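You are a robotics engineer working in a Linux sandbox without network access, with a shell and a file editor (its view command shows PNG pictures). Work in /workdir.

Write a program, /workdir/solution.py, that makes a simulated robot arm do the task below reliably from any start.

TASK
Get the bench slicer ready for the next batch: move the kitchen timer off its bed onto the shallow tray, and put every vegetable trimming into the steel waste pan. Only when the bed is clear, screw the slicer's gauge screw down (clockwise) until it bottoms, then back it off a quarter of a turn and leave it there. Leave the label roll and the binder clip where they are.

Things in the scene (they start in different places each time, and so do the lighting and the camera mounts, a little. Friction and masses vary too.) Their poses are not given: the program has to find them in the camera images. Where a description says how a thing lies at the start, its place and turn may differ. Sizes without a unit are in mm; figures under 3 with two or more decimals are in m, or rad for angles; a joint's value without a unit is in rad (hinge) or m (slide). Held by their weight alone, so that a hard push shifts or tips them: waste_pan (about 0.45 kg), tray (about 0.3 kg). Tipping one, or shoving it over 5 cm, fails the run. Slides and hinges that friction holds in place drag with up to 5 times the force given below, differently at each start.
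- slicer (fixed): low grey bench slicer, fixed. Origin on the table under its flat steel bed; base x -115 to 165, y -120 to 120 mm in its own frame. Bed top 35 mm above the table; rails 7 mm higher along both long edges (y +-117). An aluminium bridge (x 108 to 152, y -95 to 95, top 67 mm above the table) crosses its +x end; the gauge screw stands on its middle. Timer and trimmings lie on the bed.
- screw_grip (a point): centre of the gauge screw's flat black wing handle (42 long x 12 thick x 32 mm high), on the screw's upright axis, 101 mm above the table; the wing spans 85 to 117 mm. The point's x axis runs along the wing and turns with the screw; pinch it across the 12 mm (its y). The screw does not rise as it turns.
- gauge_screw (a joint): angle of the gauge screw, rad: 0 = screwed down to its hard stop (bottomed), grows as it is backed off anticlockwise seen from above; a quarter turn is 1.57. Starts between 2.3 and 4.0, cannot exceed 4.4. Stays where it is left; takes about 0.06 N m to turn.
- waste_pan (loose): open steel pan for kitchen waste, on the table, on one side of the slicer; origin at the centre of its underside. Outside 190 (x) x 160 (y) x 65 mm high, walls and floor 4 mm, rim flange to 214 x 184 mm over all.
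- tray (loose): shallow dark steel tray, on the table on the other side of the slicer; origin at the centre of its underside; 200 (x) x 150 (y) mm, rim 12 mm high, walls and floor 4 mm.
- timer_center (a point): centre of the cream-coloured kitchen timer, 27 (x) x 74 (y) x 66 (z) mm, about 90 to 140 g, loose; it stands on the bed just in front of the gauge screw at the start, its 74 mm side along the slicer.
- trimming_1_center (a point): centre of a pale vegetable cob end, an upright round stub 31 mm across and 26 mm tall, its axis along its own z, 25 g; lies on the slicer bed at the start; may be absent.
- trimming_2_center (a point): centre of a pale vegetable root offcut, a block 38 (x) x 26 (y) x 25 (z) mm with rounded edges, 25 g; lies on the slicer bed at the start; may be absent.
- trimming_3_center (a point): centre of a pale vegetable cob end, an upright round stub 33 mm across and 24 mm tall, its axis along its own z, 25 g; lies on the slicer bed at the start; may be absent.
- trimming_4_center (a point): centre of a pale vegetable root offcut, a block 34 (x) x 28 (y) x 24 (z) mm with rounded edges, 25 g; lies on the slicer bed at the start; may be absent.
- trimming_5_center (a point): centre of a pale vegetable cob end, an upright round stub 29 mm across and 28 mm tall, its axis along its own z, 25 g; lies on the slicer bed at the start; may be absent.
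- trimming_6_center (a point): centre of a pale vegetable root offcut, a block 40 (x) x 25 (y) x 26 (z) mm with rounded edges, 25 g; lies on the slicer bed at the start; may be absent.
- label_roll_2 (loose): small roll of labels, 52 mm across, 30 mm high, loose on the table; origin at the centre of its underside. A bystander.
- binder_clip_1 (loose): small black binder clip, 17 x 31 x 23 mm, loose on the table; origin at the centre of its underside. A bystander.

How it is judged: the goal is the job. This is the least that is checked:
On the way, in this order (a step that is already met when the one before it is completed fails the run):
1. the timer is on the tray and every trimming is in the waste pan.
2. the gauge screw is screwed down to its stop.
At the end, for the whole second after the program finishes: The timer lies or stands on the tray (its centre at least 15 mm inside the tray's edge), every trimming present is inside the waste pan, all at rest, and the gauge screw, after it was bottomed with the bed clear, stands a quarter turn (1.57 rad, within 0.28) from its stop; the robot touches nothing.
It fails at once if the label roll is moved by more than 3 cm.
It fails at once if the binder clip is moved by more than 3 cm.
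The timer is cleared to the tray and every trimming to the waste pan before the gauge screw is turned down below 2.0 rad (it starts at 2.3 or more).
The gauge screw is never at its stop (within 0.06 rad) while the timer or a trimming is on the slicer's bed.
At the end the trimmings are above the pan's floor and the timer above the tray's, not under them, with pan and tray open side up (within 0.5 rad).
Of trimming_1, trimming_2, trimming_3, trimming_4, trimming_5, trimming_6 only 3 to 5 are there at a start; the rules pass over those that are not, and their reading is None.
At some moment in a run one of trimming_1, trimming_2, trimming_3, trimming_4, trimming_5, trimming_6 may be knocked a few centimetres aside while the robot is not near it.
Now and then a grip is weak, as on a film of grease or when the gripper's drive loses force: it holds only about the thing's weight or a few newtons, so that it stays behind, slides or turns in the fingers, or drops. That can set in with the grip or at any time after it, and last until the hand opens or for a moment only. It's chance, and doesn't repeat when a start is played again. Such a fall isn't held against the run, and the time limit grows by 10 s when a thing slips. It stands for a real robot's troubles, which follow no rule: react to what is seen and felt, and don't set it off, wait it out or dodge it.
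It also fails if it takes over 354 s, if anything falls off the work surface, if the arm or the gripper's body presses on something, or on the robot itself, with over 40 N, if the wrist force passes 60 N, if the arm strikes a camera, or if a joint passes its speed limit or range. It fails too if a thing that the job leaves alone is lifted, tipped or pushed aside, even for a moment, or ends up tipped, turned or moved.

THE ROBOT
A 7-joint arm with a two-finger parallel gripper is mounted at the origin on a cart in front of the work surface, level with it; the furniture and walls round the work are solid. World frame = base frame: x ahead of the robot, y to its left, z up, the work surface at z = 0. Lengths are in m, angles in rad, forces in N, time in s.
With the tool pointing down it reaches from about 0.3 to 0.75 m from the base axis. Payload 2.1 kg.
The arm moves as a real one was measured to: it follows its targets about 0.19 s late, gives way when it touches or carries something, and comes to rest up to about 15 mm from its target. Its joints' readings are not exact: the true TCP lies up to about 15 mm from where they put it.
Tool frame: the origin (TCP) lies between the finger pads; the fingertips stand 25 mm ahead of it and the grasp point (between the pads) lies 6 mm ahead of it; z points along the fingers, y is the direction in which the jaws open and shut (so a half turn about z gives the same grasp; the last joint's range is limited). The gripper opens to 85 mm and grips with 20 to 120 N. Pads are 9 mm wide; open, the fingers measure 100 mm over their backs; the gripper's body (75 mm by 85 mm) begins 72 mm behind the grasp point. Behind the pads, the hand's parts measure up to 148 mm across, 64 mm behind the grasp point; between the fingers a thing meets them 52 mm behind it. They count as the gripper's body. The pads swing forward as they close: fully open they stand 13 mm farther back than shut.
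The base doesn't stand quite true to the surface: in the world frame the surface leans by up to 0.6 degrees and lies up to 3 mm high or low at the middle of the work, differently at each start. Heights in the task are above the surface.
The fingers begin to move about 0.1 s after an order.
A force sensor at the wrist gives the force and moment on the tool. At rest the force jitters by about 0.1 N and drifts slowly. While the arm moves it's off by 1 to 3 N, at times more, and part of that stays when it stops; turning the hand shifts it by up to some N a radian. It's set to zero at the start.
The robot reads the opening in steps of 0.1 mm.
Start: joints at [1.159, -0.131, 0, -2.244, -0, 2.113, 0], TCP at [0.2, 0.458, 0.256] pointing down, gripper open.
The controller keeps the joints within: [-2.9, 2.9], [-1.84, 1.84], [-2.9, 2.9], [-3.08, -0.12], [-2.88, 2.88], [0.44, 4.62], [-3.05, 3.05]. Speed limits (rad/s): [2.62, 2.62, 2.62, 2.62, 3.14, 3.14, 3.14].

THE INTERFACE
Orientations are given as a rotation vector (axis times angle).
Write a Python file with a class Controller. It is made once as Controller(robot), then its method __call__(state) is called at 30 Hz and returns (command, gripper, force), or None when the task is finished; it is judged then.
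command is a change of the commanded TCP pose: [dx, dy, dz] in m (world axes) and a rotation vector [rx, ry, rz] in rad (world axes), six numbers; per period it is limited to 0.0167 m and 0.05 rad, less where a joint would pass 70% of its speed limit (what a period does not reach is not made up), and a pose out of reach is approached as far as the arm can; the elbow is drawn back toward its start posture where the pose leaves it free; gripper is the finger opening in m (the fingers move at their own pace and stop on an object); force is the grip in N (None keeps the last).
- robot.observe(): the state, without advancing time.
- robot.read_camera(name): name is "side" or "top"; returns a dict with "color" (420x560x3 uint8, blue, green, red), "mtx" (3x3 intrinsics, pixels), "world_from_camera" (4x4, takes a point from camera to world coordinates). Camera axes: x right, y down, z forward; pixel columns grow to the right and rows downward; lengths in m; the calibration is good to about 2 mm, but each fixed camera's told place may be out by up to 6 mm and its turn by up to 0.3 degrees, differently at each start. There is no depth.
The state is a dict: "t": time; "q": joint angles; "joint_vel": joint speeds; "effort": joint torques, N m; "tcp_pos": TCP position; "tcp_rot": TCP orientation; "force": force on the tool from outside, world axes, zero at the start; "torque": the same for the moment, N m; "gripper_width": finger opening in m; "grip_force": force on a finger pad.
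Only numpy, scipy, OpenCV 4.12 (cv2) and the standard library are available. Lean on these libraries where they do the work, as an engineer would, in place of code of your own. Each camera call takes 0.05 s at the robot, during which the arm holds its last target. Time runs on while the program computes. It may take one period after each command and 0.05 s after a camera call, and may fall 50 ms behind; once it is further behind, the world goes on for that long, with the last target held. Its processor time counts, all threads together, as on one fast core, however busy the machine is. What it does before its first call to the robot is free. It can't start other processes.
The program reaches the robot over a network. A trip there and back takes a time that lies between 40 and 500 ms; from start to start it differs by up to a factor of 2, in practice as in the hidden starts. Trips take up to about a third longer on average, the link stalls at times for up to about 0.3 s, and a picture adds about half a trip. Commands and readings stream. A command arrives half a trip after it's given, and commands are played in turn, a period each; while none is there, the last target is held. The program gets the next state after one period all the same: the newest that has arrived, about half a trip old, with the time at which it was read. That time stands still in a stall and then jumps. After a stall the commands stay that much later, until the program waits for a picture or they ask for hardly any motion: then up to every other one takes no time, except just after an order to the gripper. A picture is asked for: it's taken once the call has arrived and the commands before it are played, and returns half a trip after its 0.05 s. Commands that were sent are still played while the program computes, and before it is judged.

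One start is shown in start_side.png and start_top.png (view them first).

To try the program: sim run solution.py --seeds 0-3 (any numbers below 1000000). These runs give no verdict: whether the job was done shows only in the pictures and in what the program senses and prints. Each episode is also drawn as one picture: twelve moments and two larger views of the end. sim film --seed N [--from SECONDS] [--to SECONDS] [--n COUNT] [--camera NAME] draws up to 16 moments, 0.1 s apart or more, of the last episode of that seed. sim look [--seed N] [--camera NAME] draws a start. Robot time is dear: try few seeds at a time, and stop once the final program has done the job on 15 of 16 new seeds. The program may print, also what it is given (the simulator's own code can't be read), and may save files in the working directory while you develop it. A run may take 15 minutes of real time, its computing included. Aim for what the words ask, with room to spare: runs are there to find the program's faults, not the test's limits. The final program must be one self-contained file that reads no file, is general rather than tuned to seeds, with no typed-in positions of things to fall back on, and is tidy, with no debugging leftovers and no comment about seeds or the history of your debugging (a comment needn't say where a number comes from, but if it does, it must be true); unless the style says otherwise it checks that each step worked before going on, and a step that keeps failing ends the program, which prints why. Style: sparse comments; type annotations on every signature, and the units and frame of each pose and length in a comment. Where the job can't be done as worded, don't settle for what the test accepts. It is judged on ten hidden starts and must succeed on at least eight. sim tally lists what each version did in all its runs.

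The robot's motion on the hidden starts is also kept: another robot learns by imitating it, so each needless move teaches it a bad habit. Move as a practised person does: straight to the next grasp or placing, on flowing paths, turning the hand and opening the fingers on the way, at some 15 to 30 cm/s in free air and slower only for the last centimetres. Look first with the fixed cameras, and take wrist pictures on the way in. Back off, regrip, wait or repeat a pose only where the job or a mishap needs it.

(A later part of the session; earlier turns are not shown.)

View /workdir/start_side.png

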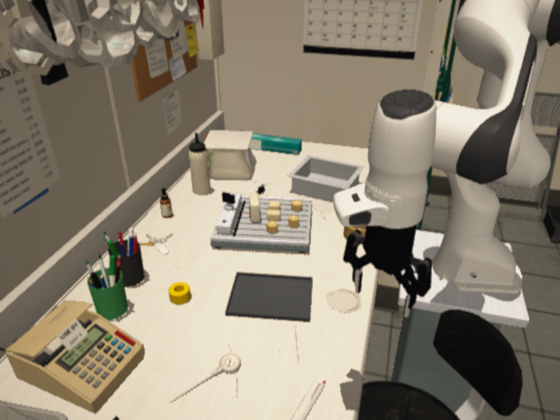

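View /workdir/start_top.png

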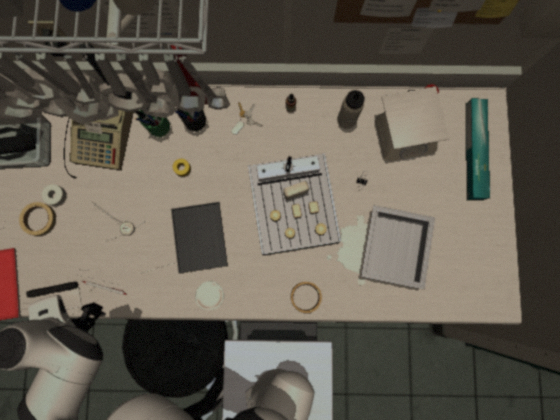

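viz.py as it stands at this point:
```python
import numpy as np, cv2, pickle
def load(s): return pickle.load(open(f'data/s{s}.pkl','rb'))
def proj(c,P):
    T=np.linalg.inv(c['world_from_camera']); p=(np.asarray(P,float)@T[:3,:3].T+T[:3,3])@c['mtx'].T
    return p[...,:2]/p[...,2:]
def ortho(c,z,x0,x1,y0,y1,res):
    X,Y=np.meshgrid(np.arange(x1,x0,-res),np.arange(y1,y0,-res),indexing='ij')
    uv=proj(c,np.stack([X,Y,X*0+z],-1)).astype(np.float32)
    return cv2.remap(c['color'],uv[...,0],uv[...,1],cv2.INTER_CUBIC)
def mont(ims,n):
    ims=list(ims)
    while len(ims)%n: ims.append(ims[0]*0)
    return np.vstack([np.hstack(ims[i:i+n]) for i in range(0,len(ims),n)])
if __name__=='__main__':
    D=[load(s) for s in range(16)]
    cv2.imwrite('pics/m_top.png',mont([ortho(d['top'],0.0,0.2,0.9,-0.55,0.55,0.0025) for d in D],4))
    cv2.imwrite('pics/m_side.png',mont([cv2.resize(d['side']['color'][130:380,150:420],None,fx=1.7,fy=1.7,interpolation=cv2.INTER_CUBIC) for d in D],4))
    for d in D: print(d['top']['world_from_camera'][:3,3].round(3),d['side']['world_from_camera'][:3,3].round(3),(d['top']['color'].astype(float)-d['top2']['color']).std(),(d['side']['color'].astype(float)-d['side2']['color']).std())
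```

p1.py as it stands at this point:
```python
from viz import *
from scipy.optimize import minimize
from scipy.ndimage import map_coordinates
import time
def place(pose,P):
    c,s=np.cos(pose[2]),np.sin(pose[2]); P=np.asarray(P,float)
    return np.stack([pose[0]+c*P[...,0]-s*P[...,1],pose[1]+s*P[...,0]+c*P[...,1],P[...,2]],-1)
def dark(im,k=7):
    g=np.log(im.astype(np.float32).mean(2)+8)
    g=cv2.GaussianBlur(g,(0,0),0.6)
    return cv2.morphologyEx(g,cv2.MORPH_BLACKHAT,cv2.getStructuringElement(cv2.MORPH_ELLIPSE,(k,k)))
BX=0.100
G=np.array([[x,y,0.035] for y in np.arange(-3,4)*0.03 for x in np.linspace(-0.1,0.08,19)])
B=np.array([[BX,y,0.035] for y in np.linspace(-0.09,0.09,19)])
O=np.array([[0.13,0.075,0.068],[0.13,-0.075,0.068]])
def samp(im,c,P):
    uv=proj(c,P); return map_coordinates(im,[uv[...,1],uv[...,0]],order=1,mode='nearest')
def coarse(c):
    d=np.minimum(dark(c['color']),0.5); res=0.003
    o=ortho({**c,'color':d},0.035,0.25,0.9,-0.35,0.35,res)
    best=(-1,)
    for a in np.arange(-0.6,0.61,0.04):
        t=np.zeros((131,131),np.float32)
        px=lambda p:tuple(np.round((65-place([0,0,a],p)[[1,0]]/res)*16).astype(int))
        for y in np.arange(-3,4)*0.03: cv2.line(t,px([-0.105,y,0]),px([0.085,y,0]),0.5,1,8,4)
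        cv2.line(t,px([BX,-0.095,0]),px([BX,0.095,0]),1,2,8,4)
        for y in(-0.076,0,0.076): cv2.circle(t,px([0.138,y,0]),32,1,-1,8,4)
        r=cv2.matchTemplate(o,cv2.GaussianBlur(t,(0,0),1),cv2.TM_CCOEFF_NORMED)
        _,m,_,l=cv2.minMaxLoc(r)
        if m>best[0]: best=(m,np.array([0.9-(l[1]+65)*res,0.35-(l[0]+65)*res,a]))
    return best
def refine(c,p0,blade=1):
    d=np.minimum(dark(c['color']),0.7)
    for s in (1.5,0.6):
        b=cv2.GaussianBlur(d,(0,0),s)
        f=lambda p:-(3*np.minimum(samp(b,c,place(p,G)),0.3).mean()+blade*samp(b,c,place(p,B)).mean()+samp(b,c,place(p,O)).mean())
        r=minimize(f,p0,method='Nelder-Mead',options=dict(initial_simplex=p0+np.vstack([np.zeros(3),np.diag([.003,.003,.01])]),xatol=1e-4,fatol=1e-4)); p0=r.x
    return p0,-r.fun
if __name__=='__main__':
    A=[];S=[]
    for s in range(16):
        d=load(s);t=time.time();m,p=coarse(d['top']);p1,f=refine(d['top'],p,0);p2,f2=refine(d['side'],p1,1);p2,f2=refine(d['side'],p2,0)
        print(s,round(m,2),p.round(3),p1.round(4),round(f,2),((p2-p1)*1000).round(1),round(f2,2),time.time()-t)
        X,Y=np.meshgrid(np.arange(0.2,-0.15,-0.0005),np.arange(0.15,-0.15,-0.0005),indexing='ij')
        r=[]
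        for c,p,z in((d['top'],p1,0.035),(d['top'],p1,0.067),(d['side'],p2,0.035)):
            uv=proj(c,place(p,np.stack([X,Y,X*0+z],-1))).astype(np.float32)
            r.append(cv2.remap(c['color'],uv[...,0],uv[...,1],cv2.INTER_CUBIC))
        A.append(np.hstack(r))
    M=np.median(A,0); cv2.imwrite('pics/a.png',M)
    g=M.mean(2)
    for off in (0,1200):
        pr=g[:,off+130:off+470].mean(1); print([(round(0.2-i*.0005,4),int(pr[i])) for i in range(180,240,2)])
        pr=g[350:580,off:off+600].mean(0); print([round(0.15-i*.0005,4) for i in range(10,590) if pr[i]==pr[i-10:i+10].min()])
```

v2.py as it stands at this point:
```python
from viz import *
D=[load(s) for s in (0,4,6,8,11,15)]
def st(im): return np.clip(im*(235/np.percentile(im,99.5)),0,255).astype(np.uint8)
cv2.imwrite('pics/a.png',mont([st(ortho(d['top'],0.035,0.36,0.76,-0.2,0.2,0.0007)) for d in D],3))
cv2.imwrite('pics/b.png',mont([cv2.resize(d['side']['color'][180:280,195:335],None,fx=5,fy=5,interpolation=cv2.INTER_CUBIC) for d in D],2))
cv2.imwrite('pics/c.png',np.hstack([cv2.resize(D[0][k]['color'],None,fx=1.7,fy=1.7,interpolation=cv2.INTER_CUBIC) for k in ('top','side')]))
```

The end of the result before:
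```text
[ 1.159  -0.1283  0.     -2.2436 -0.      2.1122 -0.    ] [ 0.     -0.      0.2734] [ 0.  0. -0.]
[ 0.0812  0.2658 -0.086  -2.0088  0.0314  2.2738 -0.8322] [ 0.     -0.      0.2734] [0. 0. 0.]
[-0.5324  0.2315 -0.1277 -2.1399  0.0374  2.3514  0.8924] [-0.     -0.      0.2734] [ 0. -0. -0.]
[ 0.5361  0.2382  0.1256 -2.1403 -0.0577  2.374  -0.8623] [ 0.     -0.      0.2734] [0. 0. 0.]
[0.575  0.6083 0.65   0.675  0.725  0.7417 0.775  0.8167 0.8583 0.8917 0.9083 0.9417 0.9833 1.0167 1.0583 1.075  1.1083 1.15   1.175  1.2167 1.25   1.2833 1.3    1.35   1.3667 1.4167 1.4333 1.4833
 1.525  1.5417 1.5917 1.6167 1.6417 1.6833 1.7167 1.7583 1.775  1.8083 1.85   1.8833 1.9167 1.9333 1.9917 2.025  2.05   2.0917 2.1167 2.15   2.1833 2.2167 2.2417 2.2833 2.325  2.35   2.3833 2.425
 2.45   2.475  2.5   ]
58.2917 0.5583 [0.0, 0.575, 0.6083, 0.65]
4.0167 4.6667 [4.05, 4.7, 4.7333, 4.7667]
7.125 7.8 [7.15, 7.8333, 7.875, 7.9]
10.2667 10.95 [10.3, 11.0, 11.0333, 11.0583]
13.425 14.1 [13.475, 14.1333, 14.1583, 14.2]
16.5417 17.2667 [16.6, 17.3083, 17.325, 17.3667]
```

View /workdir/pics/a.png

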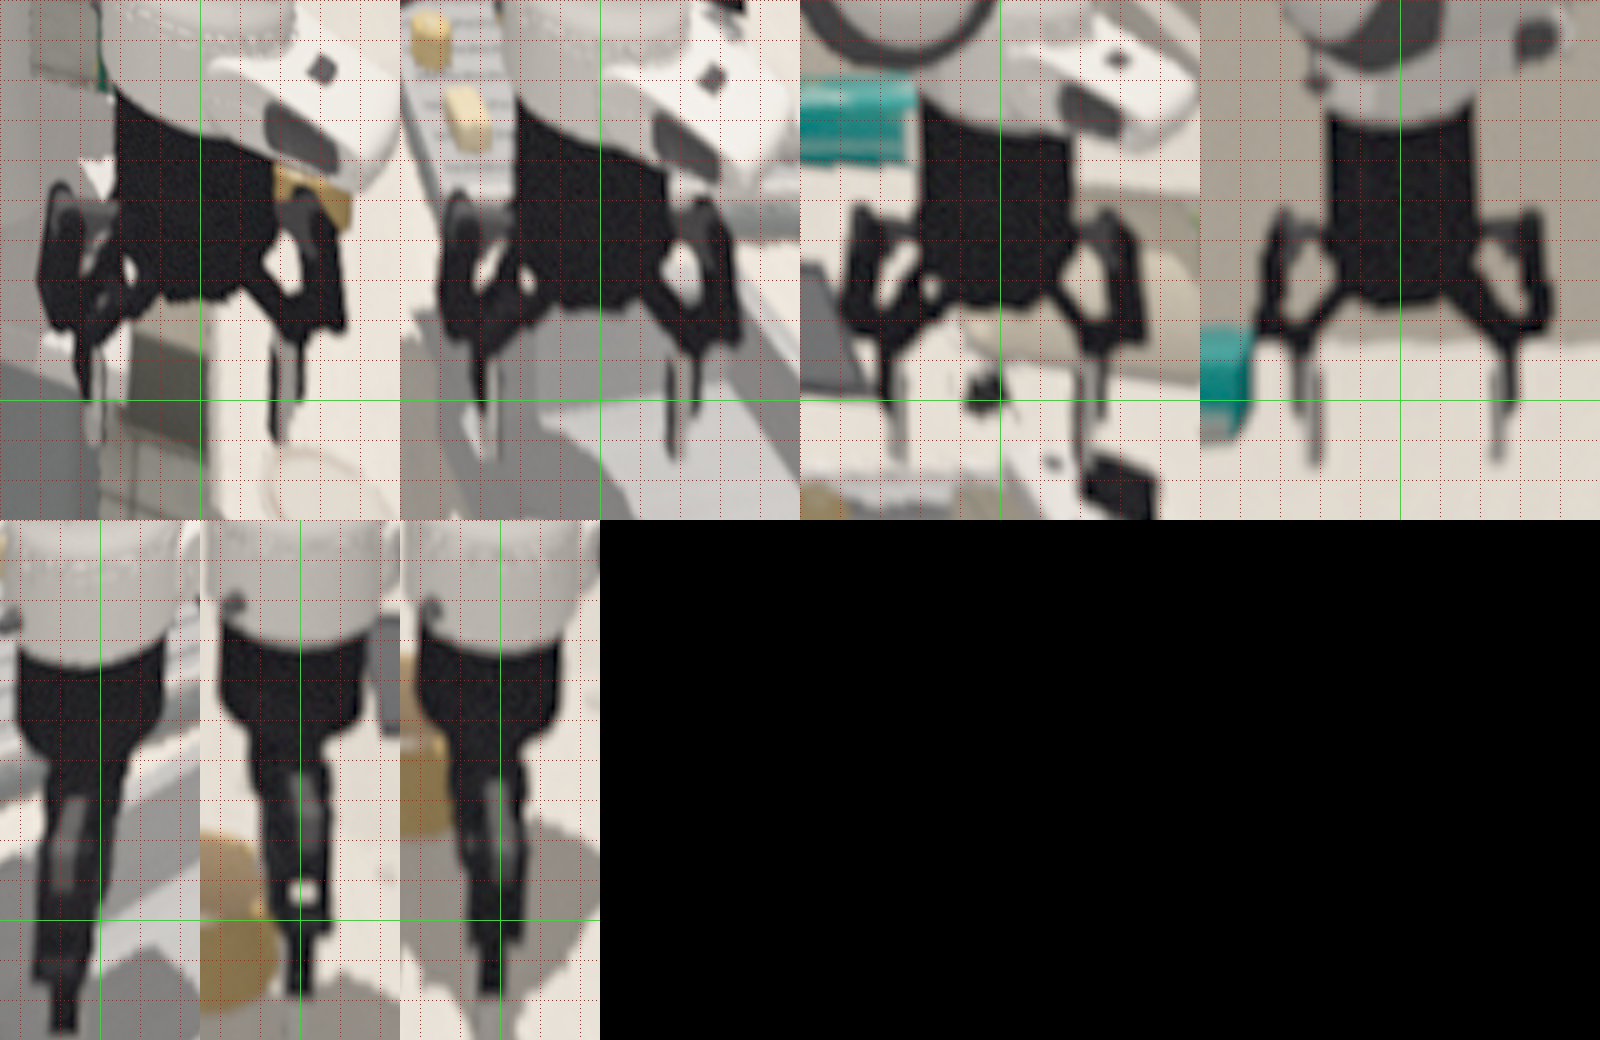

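```bash
cd /workdir; cat > part1.py <<'E'
"""Clear the slicer's bed, bottom its gauge screw and back it off a quarter turn.

Lengths are in m, angles in rad, forces in N and times in s throughout. The bench frame is the
world frame leant and raised so that the work surface is z = 0. A Pose2 is (x, y, yaw) and a
Pose4 is (x, y, z, yaw) of the TCP pointing down; both are in the bench frame.
"""
from collections import deque
from collections.abc import Callable, Generator, Sequence
from functools import cached_property
from typing import Any, NamedTuple

import cv2
import numpy as np
from scipy.optimize import least_squares, minimize
from scipy.spatial.transform import Rotation

cv2.setNumThreads(1)

Array = np.ndarray
Pose2 = np.ndarray
Pose4 = np.ndarray
Steps = Generator[None, None, Any]

# Heights in m above the bench.
BED_Z, RAIL_Z, BRIDGE_Z = 0.035, 0.042, 0.067
WING_LOW, WING_TOP = 0.085, 0.117
PAN_RIM_Z, TRAY_RIM_Z, FLOOR_Z = 0.065, 0.012, 0.004
# Sizes (x, y) and places along x, m, each in the frame of its own thing.
SLICER_SIZE, SLICER_MID = (0.280, 0.240), 0.025
BRIDGE_SIZE, SCREW_X = (0.044, 0.190), 0.130
WING_SIZE = (0.042, 0.012)
PAN_OUTER, PAN_INNER, TRAY_SIZE = (0.214, 0.184), (0.182, 0.152), (0.200, 0.150)

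# Modified DH rows: a (m), d (m), sin(alpha).
LINKS = ((0, 0.333, 0), (0, 0, -1), (0, 0.316, 1), (0.0825, 0, 1),
         (-0.0825, 0.384, -1), (0, 0, 1), (0.088, 0.2734, 1))
CAP_Z, CAP_RADIUS = -0.352, 0.0345  # dark disc on top of the wrist, m, tool frame
OPEN_TIP_Z = 0.025  # fingertips when fully open, m, tool frame
MAX_OPENING = 0.085  # m


class StepFailed(Exception):
    """A step of the job could not be done."""


# ---------------------------------------------------------------- geometry

def wrap(angle: float | Array, period: float = np.pi) -> float | Array:
    return (angle + period / 2) % period - period / 2


def place(pose: Pose2, points: Array) -> Array:
    """Points (m) from the frame of `pose` to the bench frame; z, if given, is kept."""
    c, s = np.cos(pose[2]), np.sin(pose[2])
    out = np.array(points, float)
    out[..., :2] = out[..., :2] @ np.array([[c, s], [-s, c]]) + pose[:2]
    return out


def local(pose: Pose2, points: Array) -> Array:
    """Bench points (m) as x, y in the frame of `pose`."""
    c, s = np.cos(pose[2]), np.sin(pose[2])
    return (np.asarray(points)[..., :2] - pose[:2]) @ np.array([[c, -s], [s, c]])


def ahead(pose: Pose2, distance: float) -> Pose2:
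    """`pose` moved `distance` (m) along its own x."""
    return np.append(place(pose, [distance, 0]), pose[2])


def inset(pose: Pose2, size: Sequence[float], points: Array) -> Array:
    """How far (m) bench points lie inside a rectangle; negative outside."""
    return (np.array(size[:2]) / 2 - np.abs(local(pose, points))).min(-1)


def grid(reach: float, step: float) -> Array:
    """Square grid of 2D offsets, in the unit of the arguments."""
    ticks = np.arange(-round(reach / step), round(reach / step) + 1) * step
    return np.stack(np.meshgrid(ticks, ticks, indexing="ij"), -1)


def at_height(xy: Array, z: float | Array) -> Array:
    xy = np.asarray(xy, float)
    return np.concatenate([xy, np.broadcast_to(z, xy.shape[:-1])[..., None]], -1)


def circle(radius: float, count: int = 16) -> Array:
    angles = np.linspace(0, 2 * np.pi, count, endpoint=False)
    return radius * np.stack([np.cos(angles), np.sin(angles)], -1)


def rectangle(size: Sequence[float], spacing: float = 1.0) -> Array:
    """Points round a centred rectangle, at most `spacing` (m) apart."""
    corners = np.array([[1, 1], [-1, 1], [-1, -1], [1, -1]]) * size[:2] / 2
    return np.vstack([np.linspace(a, b, int(np.linalg.norm(b - a) / spacing) + 1, endpoint=False)
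                      for a, b in zip(corners, np.roll(corners, -1, 0))])


def prism(footprint: Array, low: float, high: float) -> Array:
    return np.vstack([at_height(footprint, low), at_height(footprint, high)])


def rigid(shift: Sequence[float], rotvec: Sequence[float]) -> Array:
    matrix = np.eye(4)
    matrix[:3, :3], matrix[:3, 3] = cv2.Rodrigues(np.array(rotvec, float))[0], shift
    return matrix


def transform(matrix: Array, points: Array) -> Array:
    return np.asarray(points) @ matrix[:3, :3].T + matrix[:3, 3]


def link_frames(q: Array) -> list[Array]:
    """World-from-link matrices (m); the last is the tool frame."""
    frames = [np.eye(4)]
    for (a, d, sa), c, s in zip(LINKS, np.cos(q), np.sin(q)):
        ca = 1 - abs(sa)
        frames.append(frames[-1] @ np.array([[c, -s, 0, a], [s * ca, c * ca, -sa, -sa * d],
                                             [s * sa, c * sa, ca, ca * d], [0, 0, 0, 1]]))
    return frames[1:]


def finger_link(opening: float) -> complex:
    """The swinging link of a finger as y + iz, m, tool frame."""
    y = 0.0376 - (MAX_OPENING - opening) / 2
    return complex(y, np.sqrt(0.0571 ** 2 - y ** 2))


def tip_reach(opening: float) -> float:
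    """How far (m) the fingertips stand ahead of the TCP."""
    return OPEN_TIP_Z + (finger_link(opening) - finger_link(MAX_OPENING)).imag


def gripper_parts(opening: float) -> list[Array]:
    """Corner points (m, tool frame) of the gripper's black convex parts."""
    link, rest = finger_link(opening), finger_link(MAX_OPENING)
    inner, outer = 0.0132 - 0.0841j, 0.0306 - 0.0901j
    knuckle = outer + (0.0315 - 0.0038j) * link / rest
    bars = ((outer, knuckle, 0.011, 0.006), (knuckle, outer + link, 0.0135, 0.006),
            (inner, inner + link, 0.0195, 0.006), (outer + link, inner + link, 0.0135, 0.006),
            (inner + link, inner + link + 0.001 + 0.04j, 0.011, 0.003))
    parts = [prism(circle(0.0375), -0.156, -0.115), prism(rectangle((0.04, 0.072)), -0.12, -0.086),
             prism(rectangle((0.04, 0.044)), -0.09, -0.068)]
    for start, end, depth, radius in bars:
        section = np.vstack([circle(radius, 8) + [p.real, p.imag] for p in (start, end)])
        bar = prism(section, -depth, depth)[:, [2, 0, 1]]
        parts += [bar, bar * [1, -1, 1]]
    return parts


class Shape(NamedTuple):
    size: tuple[float, float, float]  # m, own frame, the longer level side first
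    is_round: bool = False

    def footprint(self, spacing: float = 1.0) -> Array:
        return circle(self.size[0] / 2) if self.is_round else rectangle(self.size, spacing)


class Thing(NamedTuple):
    shape: Shape
    pose: Pose2
    base: float  # height of its underside, m, bench frame
    score: float = 1.0  # how well its outline shows, at most 1

    @property
    def top(self) -> float:
        return self.base + self.shape.size[2]

    def corners(self) -> Array:
        return place(self.pose, prism(self.shape.footprint(), self.base, self.top))

    def top_edge(self) -> Array:
        return at_height(place(self.pose, self.shape.footprint(0.006)), self.top)


TRIMMINGS = (Shape((0.031, 0.031, 0.026), True), Shape((0.038, 0.025, 0.025)),
             Shape((0.033, 0.027, 0.024)))
TIMER_UPRIGHT = Shape((0.074, 0.027, 0.066))
TIMER_LIES = (TIMER_UPRIGHT, Shape((0.074, 0.066, 0.027)), Shape((0.066, 0.027, 0.074)))
WING = Shape((*WING_SIZE, WING_TOP - WING_LOW))


# ---------------------------------------------------------------- pictures

class View:
    """One picture with the pose of its camera (m, bench frame)."""

    def __init__(self, name: str, picture: dict[str, Array], bench_from_camera: Array) -> None:
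        self.name, self.mtx, self.pose = name, picture["mtx"], bench_from_camera
        self.color = cv2.GaussianBlur(picture["color"].astype(np.float32), (0, 0), 0.6)

    def project(self, points: Array) -> Array:
        """Bench points (m) to pixels."""
        rays = (np.asarray(points) - self.pose[:3, 3]) @ (self.pose[:3, :3] @ self.mtx.T)
        return rays[..., :2] / rays[..., 2:]

    @cached_property
    def dark(self) -> Array:
        return -np.log(cv2.cvtColor(self.color, cv2.COLOR_BGR2GRAY) + 8)

    @cached_property
    def black(self) -> Array:
        gray = cv2.cvtColor(self.color, cv2.COLOR_BGR2GRAY)
        return -gray / np.float32(np.percentile(gray[::4, ::4], 85))

    @cached_property
    def yellow(self) -> Array:
        return np.log((self.color[..., 1] + 8) / (self.color[..., 0] + 8))


def sample(image: Array, pixels: Array) -> Array:
    """Interpolated values at an (n, m, 2) array of pixels."""
    return cv2.remap(image, pixels.astype(np.float32), None, cv2.INTER_LINEAR,
                     borderMode=cv2.BORDER_REPLICATE)


def outline(view: View, parts: Sequence[Array]) -> tuple[Array, Array]:
    """Pixels and outward normals along the silhouette of convex parts (m, bench frame)."""
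    hulls = [cv2.convexHull(view.project(part).astype(np.float32))[:, 0] for part in parts]
    pixels, normals = [], []
    for hull in hulls:
        sides = np.roll(hull, -1, 0) - hull
        lengths = np.hypot(*sides.T) + 1e-6
        ends = np.cumsum(lengths)
        along = (np.arange(48) + 0.5) / 48 * ends[-1]
        side = np.searchsorted(ends, along)
        tangent = sides[side] / lengths[side, None]
        points = hull[side] + tangent * (along - ends[side] + lengths[side])[:, None]
        outward = tangent[:, ::-1] * [1, -1]
        free = np.ones(len(points), bool)
        for other in hulls:
            if other is not hull:
                free &= [cv2.pointPolygonTest(other, p, False) < 0 for p in points + 1.5 * outward]
        pixels.append(points[free])
        normals.append(outward[free])
    return np.vstack(pixels), np.vstack(normals)


def contrast(image: Array, edge: tuple[Array, Array], shifts: Array, scale: float) -> Array:
    """For each pixel shift, how steadily (-1 to 1) the image drops outward across the edge."""
    pixels, normals = edge[0] + shifts[:, None], 1.3 * edge[1]
    drop = sample(image, pixels - normals) - sample(image, pixels + normals)
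    return (drop / (np.abs(drop) + scale)).mean(1)


def best_shift(image: Array, edge: tuple[Array, Array], reach: float) -> tuple[Array, float]:
    """The pixel shift that lays the edge on the image, and its contrast."""
    shift = np.zeros(2)
    for offsets in (grid(reach, 1), grid(1, 0.1)):
        shifts = shift + offsets.reshape(-1, 2)
        scores = contrast(image, edge, shifts, 0.3)
        shift = shifts[scores.argmax()]
    return shift, float(scores.max())


def match(views: Sequence[View], guess: Thing, offsets: Array, turns: Sequence[float]) -> Thing:
    """The best of the given bench offsets (m) and turns (rad) of `guess`."""
    offsets = offsets.reshape(-1, 2)
    middle = np.append(guess.pose[:2], (guess.base + guess.top) / 2)
    shifts = [v.project(middle + at_height(offsets, 0)) - v.project(middle) for v in views]
    layers = [(v.black, 0.3) if guess.shape is WING else (v.yellow, 0.06) for v in views]
    found = []
    for turn in [0.0] if guess.shape.is_round else turns:
        corners = guess._replace(pose=guess.pose + [0, 0, turn]).corners()
        scores = np.mean([contrast(image, outline(view, [corners]), shift, scale)
                          for view, shift, (image, scale) in zip(views, shifts, layers)], 0)
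        pose = guess.pose + [*offsets[scores.argmax()], turn]
        found.append(guess._replace(pose=pose, score=float(scores.max())))
    return best_of(found)


def best_of(things: Sequence[Thing]) -> Thing:
    return max(things, key=lambda thing: thing.score)


def locate(views: Sequence[View], guess: Thing, reach: float) -> Thing:
    """Fit a thing at any turn within `reach` (m) of the guess."""
    thing = match(views, guess, grid(reach, 0.003), np.arange(12) * np.pi / 12)
    thing = match(views, thing, grid(0.003, 0.001), np.linspace(-0.18, 0.18, 5))
    return match(views, thing, grid(0.001, 0.0005), np.linspace(-0.06, 0.06, 5))


def slicer_marks(view: View, pose: Pose2, offsets: Array) -> Array:
    """How well the grooves, the blade slot and the bolts show, for each bench offset (m)."""
    grooves = [[x, y, BED_Z] for y in np.arange(-3, 4) * 0.03 for x in np.linspace(-0.1, 0.08, 19)]
    slot = [[0.1, y, BED_Z] for y in np.linspace(-0.092, 0.092, 30)]
    bolts = [[SCREW_X, y, BRIDGE_Z + 0.001] for y in (-0.075, 0.075)]
    marks = ((grooves, [[0, 0.009], [0, -0.009]], 0.1, 1.0),
             (slot, [[0.006, 0], [-0.006, 0]], 0.3, 0.6), (bolts, circle(0.011, 6), 0.3, 0.6))
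    total = np.zeros(len(offsets))
    for points, beside, scale, weight in marks:
        values = [sample(view.black, view.project(place(pose, np.add(points, [*step, 0]))
                                                  + at_height(offsets, 0)[:, None]))
                  for step in [(0, 0), *beside]]
        depth = np.maximum(values[0] - (np.max(values[1:], 0) + np.mean(values[1:], 0)) / 2, 0)
        total += weight * (depth / (depth + scale)).mean(1)
    return total


def refine_slicer(view: View, guess: Pose2, reach: float) -> Pose2:
    """The slicer's pose as this view has it, within `reach` (m) of the guess."""
    offsets = grid(reach, 0.002).reshape(-1, 2)
    start = guess + [*offsets[slicer_marks(view, guess, offsets).argmax()], 0]
    simplex = start + np.vstack([np.zeros(3), np.diag([0.002, 0.002, 0.015])])
    fit = minimize(lambda pose: -slicer_marks(view, pose, np.zeros((1, 2)))[0], start,
                   method="Nelder-Mead",
                   options={"initial_simplex": simplex, "xatol": 3e-4, "fatol": 1e-3})
    if -fit.fun < 0.3:
        raise StepFailed(f"the slicer does not show in the {view.name} picture")
    return fit.x


def find_slicer(top: View) -> Pose2:
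    step, half = 0.003, 55  # m per cell; cells from the template's middle to its edge
    template = np.zeros((2 * half + 1, 2 * half + 1), np.float32)
    x, y = np.moveaxis(grid(half * step, step), -1, 0)
    template[(np.abs(wrap(y, 0.03)) < step / 2) & (np.abs(y) < 0.1) & (np.abs(x) < 0.1)] = 0.5
    template[(np.abs(x - 0.1) < step) & (np.abs(y) < 0.097)] = 1
    template[np.hypot(x - 0.138, wrap(y, 0.076)) + (np.abs(y) > 0.1) < 0.007] = 1
    template = cv2.GaussianBlur(template, (0, 0), 1)
    lines = np.minimum(cv2.morphologyEx(top.dark, cv2.MORPH_TOPHAT, np.ones((7, 7))), 0.5)
    cells, found = grid(0.36, step), []
    for yaw in np.arange(-0.7, 0.71, 0.05):
        area = place(np.array([0.525, 0, yaw]), cells)
        scores = cv2.matchTemplate(sample(lines, top.project(at_height(area, BED_Z))), template,
                                   cv2.TM_CCOEFF_NORMED)
        _, score, _, (column, row) = cv2.minMaxLoc(scores)
        found.append((score, *area[row + half, column + half], yaw))
    return refine_slicer(top, np.array(max(found)[1:]), 0.008)


def work_area(step: float) -> Array:
    """Grid of bench x, y (m) over the part of the bench that the arm reaches."""
    return np.stack(np.meshgrid(np.arange(0.22, 0.78, step), np.arange(-0.62, 0.62, step),
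                                indexing="ij"), -1)


def rim_marks(views: Sequence[View], pose: Pose2, sizes: Sequence[Sequence[float]], z: float,
              offsets: Array, spacing: float) -> Array:
    """How steadily edges show along level rectangles at height z (m), for each offset (m)."""
    points = np.vstack([rectangle(size, spacing) for size in sizes])
    across = np.vstack([np.isclose(np.abs(rectangle(size, spacing)), np.array(size) / 2)
                        for size in sizes]) * np.sign(points) * 0.0035
    total = np.zeros(len(offsets))
    for view in views:
        inner, outer = (sample(view.dark, view.project(at_height(place(pose, p) + offsets[:, None], z)))
                        for p in (points - across, points + across))
        change = np.abs(inner - outer)
        total += (change / (change + 0.15)).mean(1)
    return total / len(views)


def find_rim(views: Sequence[View], sizes: Sequence[Sequence[float]], z: float, near: Array,
             reach: float) -> tuple[Pose2, float]:
    """Fit a rim of nested rectangles (m) at height z, within `reach` (m) of bench x, y `near`."""
    step = 0.003  # m per cell
    half = int(max(sizes[0]) / 2 / step) + 3
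    template = np.zeros((2 * half + 1, 2 * half + 1, 2), np.float32)
    spread = np.abs(grid(half * step, step))
    for size in sizes:
        gap = spread - np.array(size) / 2
        template += np.maximum(1 - np.abs(gap) / step, 0) * (gap[..., ::-1] < 0)
    cells, found = grid(reach + half * step, step), []
    for yaw in np.arange(-0.78, 0.79, 0.06):
        area = place(np.append(near, yaw), cells)
        edges = np.zeros(cells.shape, np.float32)
        for view in views:
            slope = np.abs(np.dstack(np.gradient(sample(view.dark, view.project(at_height(area, z))))))
            slope = np.maximum(slope - 0.5 * slope[..., ::-1], 0)
            edges += slope / (slope + 0.06) / len(views)
        for turn, pattern in ((0, template), (np.pi / 2, template.transpose(1, 0, 2)[..., ::-1])):
            scores = cv2.matchTemplate(edges, pattern / template.sum(), cv2.TM_CCORR)
            _, score, _, (column, row) = cv2.minMaxLoc(scores)
            found.append((score, *area[row + half, column + half], yaw + turn))
    return np.array(max(found)[1:]), max(found)[0]


def find_containers(top: View, side: View, slicer: Pose2) -> tuple[Pose2, Pose2]:
    """The tray, the large dark patch beside the slicer, and the pan on the other side."""
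    area = work_area(0.005)
    darkness = sample(top.dark, top.project(at_height(area, 0)))
    solid = cv2.blur(cv2.erode(darkness, np.ones((15, 15))), (15, 15))
    solid[(np.abs(local(slicer, area)[..., 1]) < 0.17) | (np.linalg.norm(area, axis=-1) > 0.75)] = -9
    near = area[np.unravel_index(solid.argmax(), solid.shape)]
    tray, tray_score = find_rim([top, side], [TRAY_SIZE], TRAY_RIM_Z, near, 0.06)
    near = slicer[:2] + [-0.04, -np.sign(tray[1] - slicer[1]) * 0.37]
    pan, pan_score = find_rim([top, side], [PAN_OUTER, PAN_INNER], PAN_RIM_Z, near, 0.17)
    DBG("rim", tray_score, pan_score)
    if min(tray_score, pan_score) < 0.25:
        raise StepFailed("the tray or the waste pan does not show in the pictures")
    return tray, pan


def yellow_spots(top: View, area: Array, allowed: Array, count: int) -> list[Array]:
    """Up to `count` points of a 3 mm bench grid (m) that are yellower than their surroundings."""
    yellow = cv2.GaussianBlur(sample(top.yellow, top.project(area)), (0, 0), 1)
    ring = cv2.circle(np.zeros((19, 19), np.float32), (9, 9), 9, 1.0)
    disc = cv2.circle(np.zeros((19, 19), np.float32), (9, 9), 5, 1.0, -1)
    standing_out = cv2.morphologyEx(yellow, cv2.MORPH_TOPHAT, np.ones((21, 21)))
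    strength = cv2.filter2D(standing_out, -1, disc / disc.sum() - 0.5 * ring / ring.sum()) * allowed
    spots = []
    while len(spots) < count and strength.max() > 0.035:
        row, column = np.unravel_index(strength.argmax(), strength.shape)
        spots.append(area[row, column])
        cv2.circle(strength, (int(column), int(row)), 8, 0.0, -1)
    return spots


def find_trimmings(top: View, area: Array, allowed: Array) -> list[Thing]:
    """Trimmings resting on the allowed points of a 3 mm bench grid (m)."""
    fits = [best_of([locate([top], Thing(shape, np.append(spot[:2], 0), spot[2]), 0.009)
                     for shape in TRIMMINGS])
            for spot in np.reshape(yellow_spots(top, area + [0, 0, 0.015], allowed, 9), (-1, 3)) - [0, 0, 0.015]]
    DBG("trim", [round(f.score, 2) for f in fits])
    found: list[Thing] = []
    for fit in sorted(fits, key=lambda thing: -thing.score):
        if fit.score > 0.33 and all(np.linalg.norm((fit.pose - t.pose)[:2]) > 0.02 for t in found):
            found.append(fit)
    return found


def find_timer(views: Sequence[View], shapes: Sequence[Shape], tiles: Array) -> Thing:
    """The best fit within 32 mm of any of the bench points `tiles` (m), resting at their height."""
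    rough = [match(views, Thing(shape, np.append(tile[:2], 0), tile[2]), grid(0.032, 0.004),
                   np.arange(12) * np.pi / 12) for shape in shapes for tile in tiles]
    rough.sort(key=lambda thing: -thing.score)
    return best_of([locate(views, thing, 0.006) for thing in rough[:3]])


# ---------------------------------------------------------------- calibration

class Calibration:
    """Joint estimate of camera errors, joint offsets, the bench's lean and the slicer's pose."""

    CAMERA = {"top": slice(0, 6), "side": slice(6, 12)}
    JOINTS, BENCH, SLICER = slice(12, 19), slice(19, 22), slice(22, 25)
    # Expected spread of each unknown, m or rad.
    SPREAD = np.array(([0.003] * 3 + [0.003] * 3) * 2 + [0.005] * 7 + [0.002, 0.005, 0.005] + [10] * 3)

    def __init__(self) -> None:
        self.values = np.zeros(len(self.SPREAD))
        self.told: dict[str, dict[str, Array]] = {}
        # Camera, joints (None: the slicer), points (m, tool or slicer frame), pixels, pixel spread.
        self.sightings: list[tuple[str, Array | None, Array, Array, float]] = []

    @property
    def slicer(self) -> Pose2:
        return self.values[self.SLICER]

    def bench_from_world(self, values: Array) -> Array:
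        height, roll, pitch = values[self.BENCH]
        return rigid([0, 0, height + 0.5 * pitch], [roll, pitch, 0])

    def camera(self, name: str, values: Array) -> Array:
        error = values[self.CAMERA[name]]
        return (self.bench_from_world(values) @ self.told[name]["world_from_camera"]
                @ rigid(error[:3], error[3:]))

    def tool(self, q: Array, values: Array) -> Array:
        return self.bench_from_world(values) @ link_frames(q + values[self.JOINTS])[-1]

    def view(self, name: str, picture: dict[str, Array]) -> View:
        self.told[name] = picture
        return View(name, picture, self.camera(name, self.values))

    def residuals(self, scaled: Array) -> Array:
        values = scaled * self.SPREAD
        cameras = {name: np.linalg.inv(self.camera(name, values)) for name in self.told}
        out = [scaled]
        for name, q, points, pixels, spread in self.sightings:
            bench = (place(values[self.SLICER], points) if q is None
                     else transform(self.tool(q, values), points))
            rays = transform(cameras[name], bench) @ self.told[name]["mtx"].T
            out.append((rays[:, :2] / rays[:, 2:] - pixels).ravel() / spread)
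        return np.concatenate(out)

    def solve(self, views: Sequence[View]) -> None:
        """Refit to all sightings and give `views` their corrected camera poses."""
        fit = least_squares(self.residuals, self.values / self.SPREAD, method="lm", ftol=1e-4)
        self.values = fit.x * self.SPREAD
        for view in views:
            view.pose = self.camera(view.name, self.values)

    def sight_slicer(self, view: View, pose: Pose2) -> None:
        points = at_height(rectangle((0.2, 0.15)) + [SLICER_MID, 0], BED_Z)
        self.sightings.append((view.name, None, points, view.project(place(pose, points)), 0.3))
        self.values[self.SLICER] = pose

    def sight_hand(self, view: View, q: Array, opening: float) -> bool:
        """Find the wrist's cap from the top, or the gripper from the side."""
        if view.name == "top":
            parts, anchor = [at_height(circle(CAP_RADIUS, 24), CAP_Z)], np.array([[0, 0, CAP_Z]])
        else:
            parts, anchor = gripper_parts(opening), np.array([[0, 0, -0.06]])
        tool = self.tool(q, self.values)
        shift, score = best_shift(view.black, outline(view, [transform(tool, p) for p in parts]), 14)
        DBG("hand", view.name, shift, score)
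        if score < 0.3:
            return False
        pixels = view.project(transform(tool, anchor)) + shift
        self.sightings.append((view.name, q, anchor, pixels, 0.4))
        return True
E
python3 - <<'E'
import re
s=open('/workdir/part1.py').read()
s=re.sub(r'def rim_marks.*?(?=def find_rim)','',s,flags=re.S)
open('/workdir/part1.py','w').write(s)
E
cat > t1.py <<'E'
import builtins,time,sys
import numpy as np
np.set_printoptions(precision=3,suppress=True,linewidth=200)
builtins.DBG=lambda *a:print('  ',*a)
from part1 import *
from viz import load,mont
def init(d):
    c=Calibration();top=c.view('top',d['top']);side=c.view('side',d['side'])
    p=find_slicer(top);p2=refine_slicer(side,p,0.028);c.sight_slicer(top,p);c.sight_slicer(side,p2)
    print('slicer',p,(p2-p)*1000,slicer_marks(top,p,np.zeros((1,2))),slicer_marks(side,p2,np.zeros((1,2))))
    c.solve([top,side]);return c,top,side
def draw(v,parts,box,k=3):
    x0,y0,x1,y1=box;im=cv2.resize(v.color[y0:y1,x0:x1],None,fx=k,fy=k,interpolation=cv2.INTER_CUBIC).clip(0,255).astype(np.uint8)
    for p in parts:
        for u in outline(v,p)[0]: cv2.circle(im,tuple(((u-[x0,y0]+.5)*k).astype(int)),0 if k<4 else 1,(0,0,255),-1)
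    return im
if __name__=='__main__':
  A=[]
  for s in range(16):
    t=time.time();c,top,side=init(load(s));t1=time.time();sl=c.slicer
    tray,pan=find_containers(top,side,sl);t2=time.time()
    tm=find_timer([top,side],[TIMER_UPRIGHT],place(sl,[[x,y,BED_Z] for x in(0,.06) for y in(-.06,0,.06)]));t3=time.time()
    area=at_height(place(sl,grid(.15,.003)),BED_Z)
    tr=find_trimmings(top,area,(inset(ahead(sl,-.005),(.22,.22),area)>0)&(inset(tm.pose,tm.shape.size,area)<-.012))
    print(s,'timer',round(tm.score,2),len(tr),np.diff([t,t1,t2,t3,time.time()]))
    w=locate([top,side],Thing(WING,ahead(sl,SCREW_X),WING_LOW),0.0);print('   wing',local(sl,w.pose)*1000,np.pi+wrap(w.pose[2]-sl[2]),w.score,'pan',pan,'tray',tray)
    P=[[t.corners()] for t in tr+[tm,w]]+[[at_height(place(pan,rectangle(PAN_INNER)),.065)],[at_height(place(tray,rectangle(TRAY_SIZE)),.012)]]
    A.append(draw(top,P,(110,140,470,310),2.5))
  cv2.imwrite('pics/a.png',mont(A[:8],2));cv2.imwrite('pics/b.png',mont(A[8:],2))
E
OMP_NUM_THREADS=1 python3 t1.py
```

View /workdir/pics/b.png

```text
slicer [ 0.544 -0.028 -0.047] [-9.623 11.64   7.979] [1.168] [0.684]
   rim 0.7198551893234253 0.4629553556442261
   trim [0.79, 0.8, 0.79, 0.69, 0.69, 0.49, 0.5, 0.48]
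0 timer 0.54 5 [0.16  0.275 0.068 0.072]
   wing [130.521  -0.478] 3.9869908169872414 0.6071902513504028 pan [ 0.506  0.288 -0.18 ] tray [ 0.524 -0.353  0.06 ]
slicer [0.522 0.052 0.22 ] [ 2.368 -9.563  9.489] [1.006] [0.689]
   rim 0.8032169342041016 0.4875188171863556
   trim [0.79, 0.8, 0.8, 0.7, 0.7, 0.53, 0.47, 0.42]
1 timer 0.54 5 [0.146 0.273 0.072 0.077]
   wing [130.  -0.] 2.527993877991495 0.5723957419395447 pan [ 0.441 -0.353 -0.06 ] tray [0.357 0.337 0.   ]
slicer [ 0.518 -0.019 -0.212] [-0.826 14.181  7.153] [1.02] [0.731]
   rim 0.7754381895065308 0.4311649203300476
   trim [0.79, 0.8, 0.79, 0.69, 0.69, 0.47, 0.64, 0.51, 0.47]
2 timer 0.49 5 [0.144 0.265 0.07  0.084]
   wing [130.  -0.] 2.5879938779914946 0.5708252191543579 pan [ 0.368 -0.399 -0.18 ] tray [ 0.38   0.255 -0.12 ]
slicer [ 0.504 -0.031  0.043] [ 1.381  0.32  -9.902] [1.181] [0.66]
   rim 0.803149938583374 0.45407378673553467
   trim [0.79, 0.77, 0.7, 0.69, 0.47, 0.48]
3 timer 0.57 4 [0.126 0.269 0.07  0.057]
   wing [129.98  -0.5 ] 3.725191429188092 0.580973207950592 pan [ 0.383 -0.435 -0.18 ] tray [0.528 0.265 0.   ]
slicer [ 0.541  0.003 -0.215] [ 5.8    2.099 12.855] [1.168] [0.721]
   rim 0.7833870053291321 0.4999510645866394
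   trim [0.81, 0.81, 0.68, 0.29]
4 timer 0.58 3 [0.139 0.272 0.07  0.037]
   wing [130.  -0.] 3.9269908169872414 0.5946837663650513 pan [ 0.393 -0.35  -0.12 ] tray [0.441 0.295 0.   ]
slicer [ 0.538  0.03  -0.112] [ 0.854  1.4   -0.353] [1.202] [0.809]
   rim 0.7522115707397461 0.4920264184474945
   trim [0.8, 0.79, 0.67, 0.66, 0.41]
5 timer 0.59 4 [0.142 0.249 0.068 0.049]
   wing [130.441   0.553] 3.111592653589793 0.5783042311668396 pan [ 0.494  0.307 -0.18 ] tray [ 0.45 -0.2  -0.12]
slicer [ 0.529 -0.017 -0.058] [ 0.099 -0.633 -5.883] [1.107] [0.827]
   rim 0.7442561388015747 0.4871082901954651
   trim [0.75, 0.76, 0.59]
6 timer 0.56 3 [0.135 0.26  0.068 0.03 ]
   wing [130.529  -0.469] 2.617993877991495 0.5889400839805603 pan [ 0.432  0.341 -0.06 ] tray [ 0.564 -0.343  0.12 ]
slicer [ 0.534  0.04  -0.135] [ 0.911 -0.297 -7.767] [1.167] [0.836]
   rim 0.7945187091827393 0.5389697551727295
   trim [0.78, 0.78, 0.64, 0.64, 0.44]
7 timer 0.48 4 [0.123 0.262 0.07  0.05 ]
   wing [130.069  -0.495] 3.201592653589793 0.565026044845581 pan [ 0.504 -0.308  0.12 ] tray [ 0.488  0.288 -0.06 ]
slicer [0.516 0.047 0.145] [  0.124 -10.943   7.614] [1.252] [0.839]
   rim 0.712472677230835 0.4533017873764038
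   trim [0.82, 0.82, 0.72, 0.62, 0.56, 0.29, 0.26]
8 timer 0.59 3 [0.129 0.254 0.069 0.065]
   wing [130.768  -1.631] 3.081592653589793 0.5662887096405029 pan [ 0.384  0.3   -0.06 ] tray [ 0.424 -0.453 -0.12 ]
slicer [0.527 0.019 0.14 ] [-10.068  18.52   21.306] [1.094] [0.739]
   rim 0.8152031302452087 0.48096853494644165
   trim [0.77, 0.78, 0.61, 0.26]
9 timer 0.51 3 [0.141 0.253 0.069 0.039]
   wing [129.851  -0.989] 3.4633920413889427 0.5616332292556763 pan [ 0.463 -0.299 -0.18 ] tray [0.358 0.346 0.06 ]
slicer [ 0.548 -0.027 -0.181] [-0.278  8.396 22.642] [1.079] [0.551]
   rim 0.7402227520942688 0.462451696395874
   trim [0.79, 0.7, 0.7, 0.7, 0.53, 0.47, 0.46]
10 timer 0.57 4 [0.142 0.262 0.07  0.067]
   wing [130.   0.] 2.789793265790644 0.5641276836395264 pan [ 0.44  -0.343  0.12 ] tray [ 0.463  0.34  -0.06 ]
slicer [ 0.525  0.029 -0.01 ] [18.786  1.526  0.943] [1.068] [0.738]
   rim 0.7014039754867554 0.4036617875099182
   trim [0.8, 0.8, 0.8, 0.69, 0.69, 0.55, 0.64, 0.6, 0.42]
11 timer 0.54 5 [0.142 0.261 0.07  0.084]
   wing [130.5     0.005] 2.737993877991494 0.5712640285491943 pan [0.399 0.288 0.18 ] tray [ 0.521 -0.209 -0.06 ]
slicer [ 0.513  0.049 -0.162] [ 2.641 -3.835  2.789] [1.265] [0.903]
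   rim 0.7882373332977295 0.5351816415786743
   trim [0.77, 0.63, 0.38, 0.38]
12 timer 0.47 4 [0.126 0.256 0.069 0.037]
   wing [129.506  -0.08 ] 3.4933920413889425 0.5876286029815674 pan [ 0.526 -0.274 -0.18 ] tray [0.353 0.307 0.   ]
slicer [0.538 0.024 0.04 ] [-8.128 -3.629  2.205] [1.226] [0.917]
   rim 0.74232017993927 0.45858651399612427
   trim [0.75, 0.61, 0.62, 0.44]
13 timer 0.4 3 [0.129 0.266 0.068 0.038]
   wing [130.5    -0.021] 2.527993877991495 0.5964611768722534 pan [0.424 0.272 0.   ] tray [ 0.475 -0.228 -0.18 ]
slicer [ 0.54  -0.007  0.186] [ 6.135 -4.391 -3.169] [1.168] [0.844]
   rim 0.7558674812316895 0.5401443243026733
   trim [0.81, 0.81, 0.81, 0.72, 0.48, 0.33, 0.35, 0.41, 0.51]
14 timer 0.58 6 [0.132 0.272 0.07  0.086]
   wing [130.   0.] 3.4633920413889427 0.583720862865448 pan [0.565 0.269 0.12 ] tray [ 0.451 -0.314 -0.18 ]
slicer [ 0.533  0.035 -0.228] [-5.323  5.224  0.696] [1.107] [0.799]
   rim 0.7252055406570435 0.4083910584449768
   trim [0.76, 0.76, 0.61, 0.59]
15 timer 0.44 4 [0.129 0.261 0.07  0.04 ]
   wing [130.113  -0.487] 3.6051914291880918 0.559246301651001 pan [ 0.394  0.302 -0.06 ] tray [ 0.382 -0.359  0.12 ]
```

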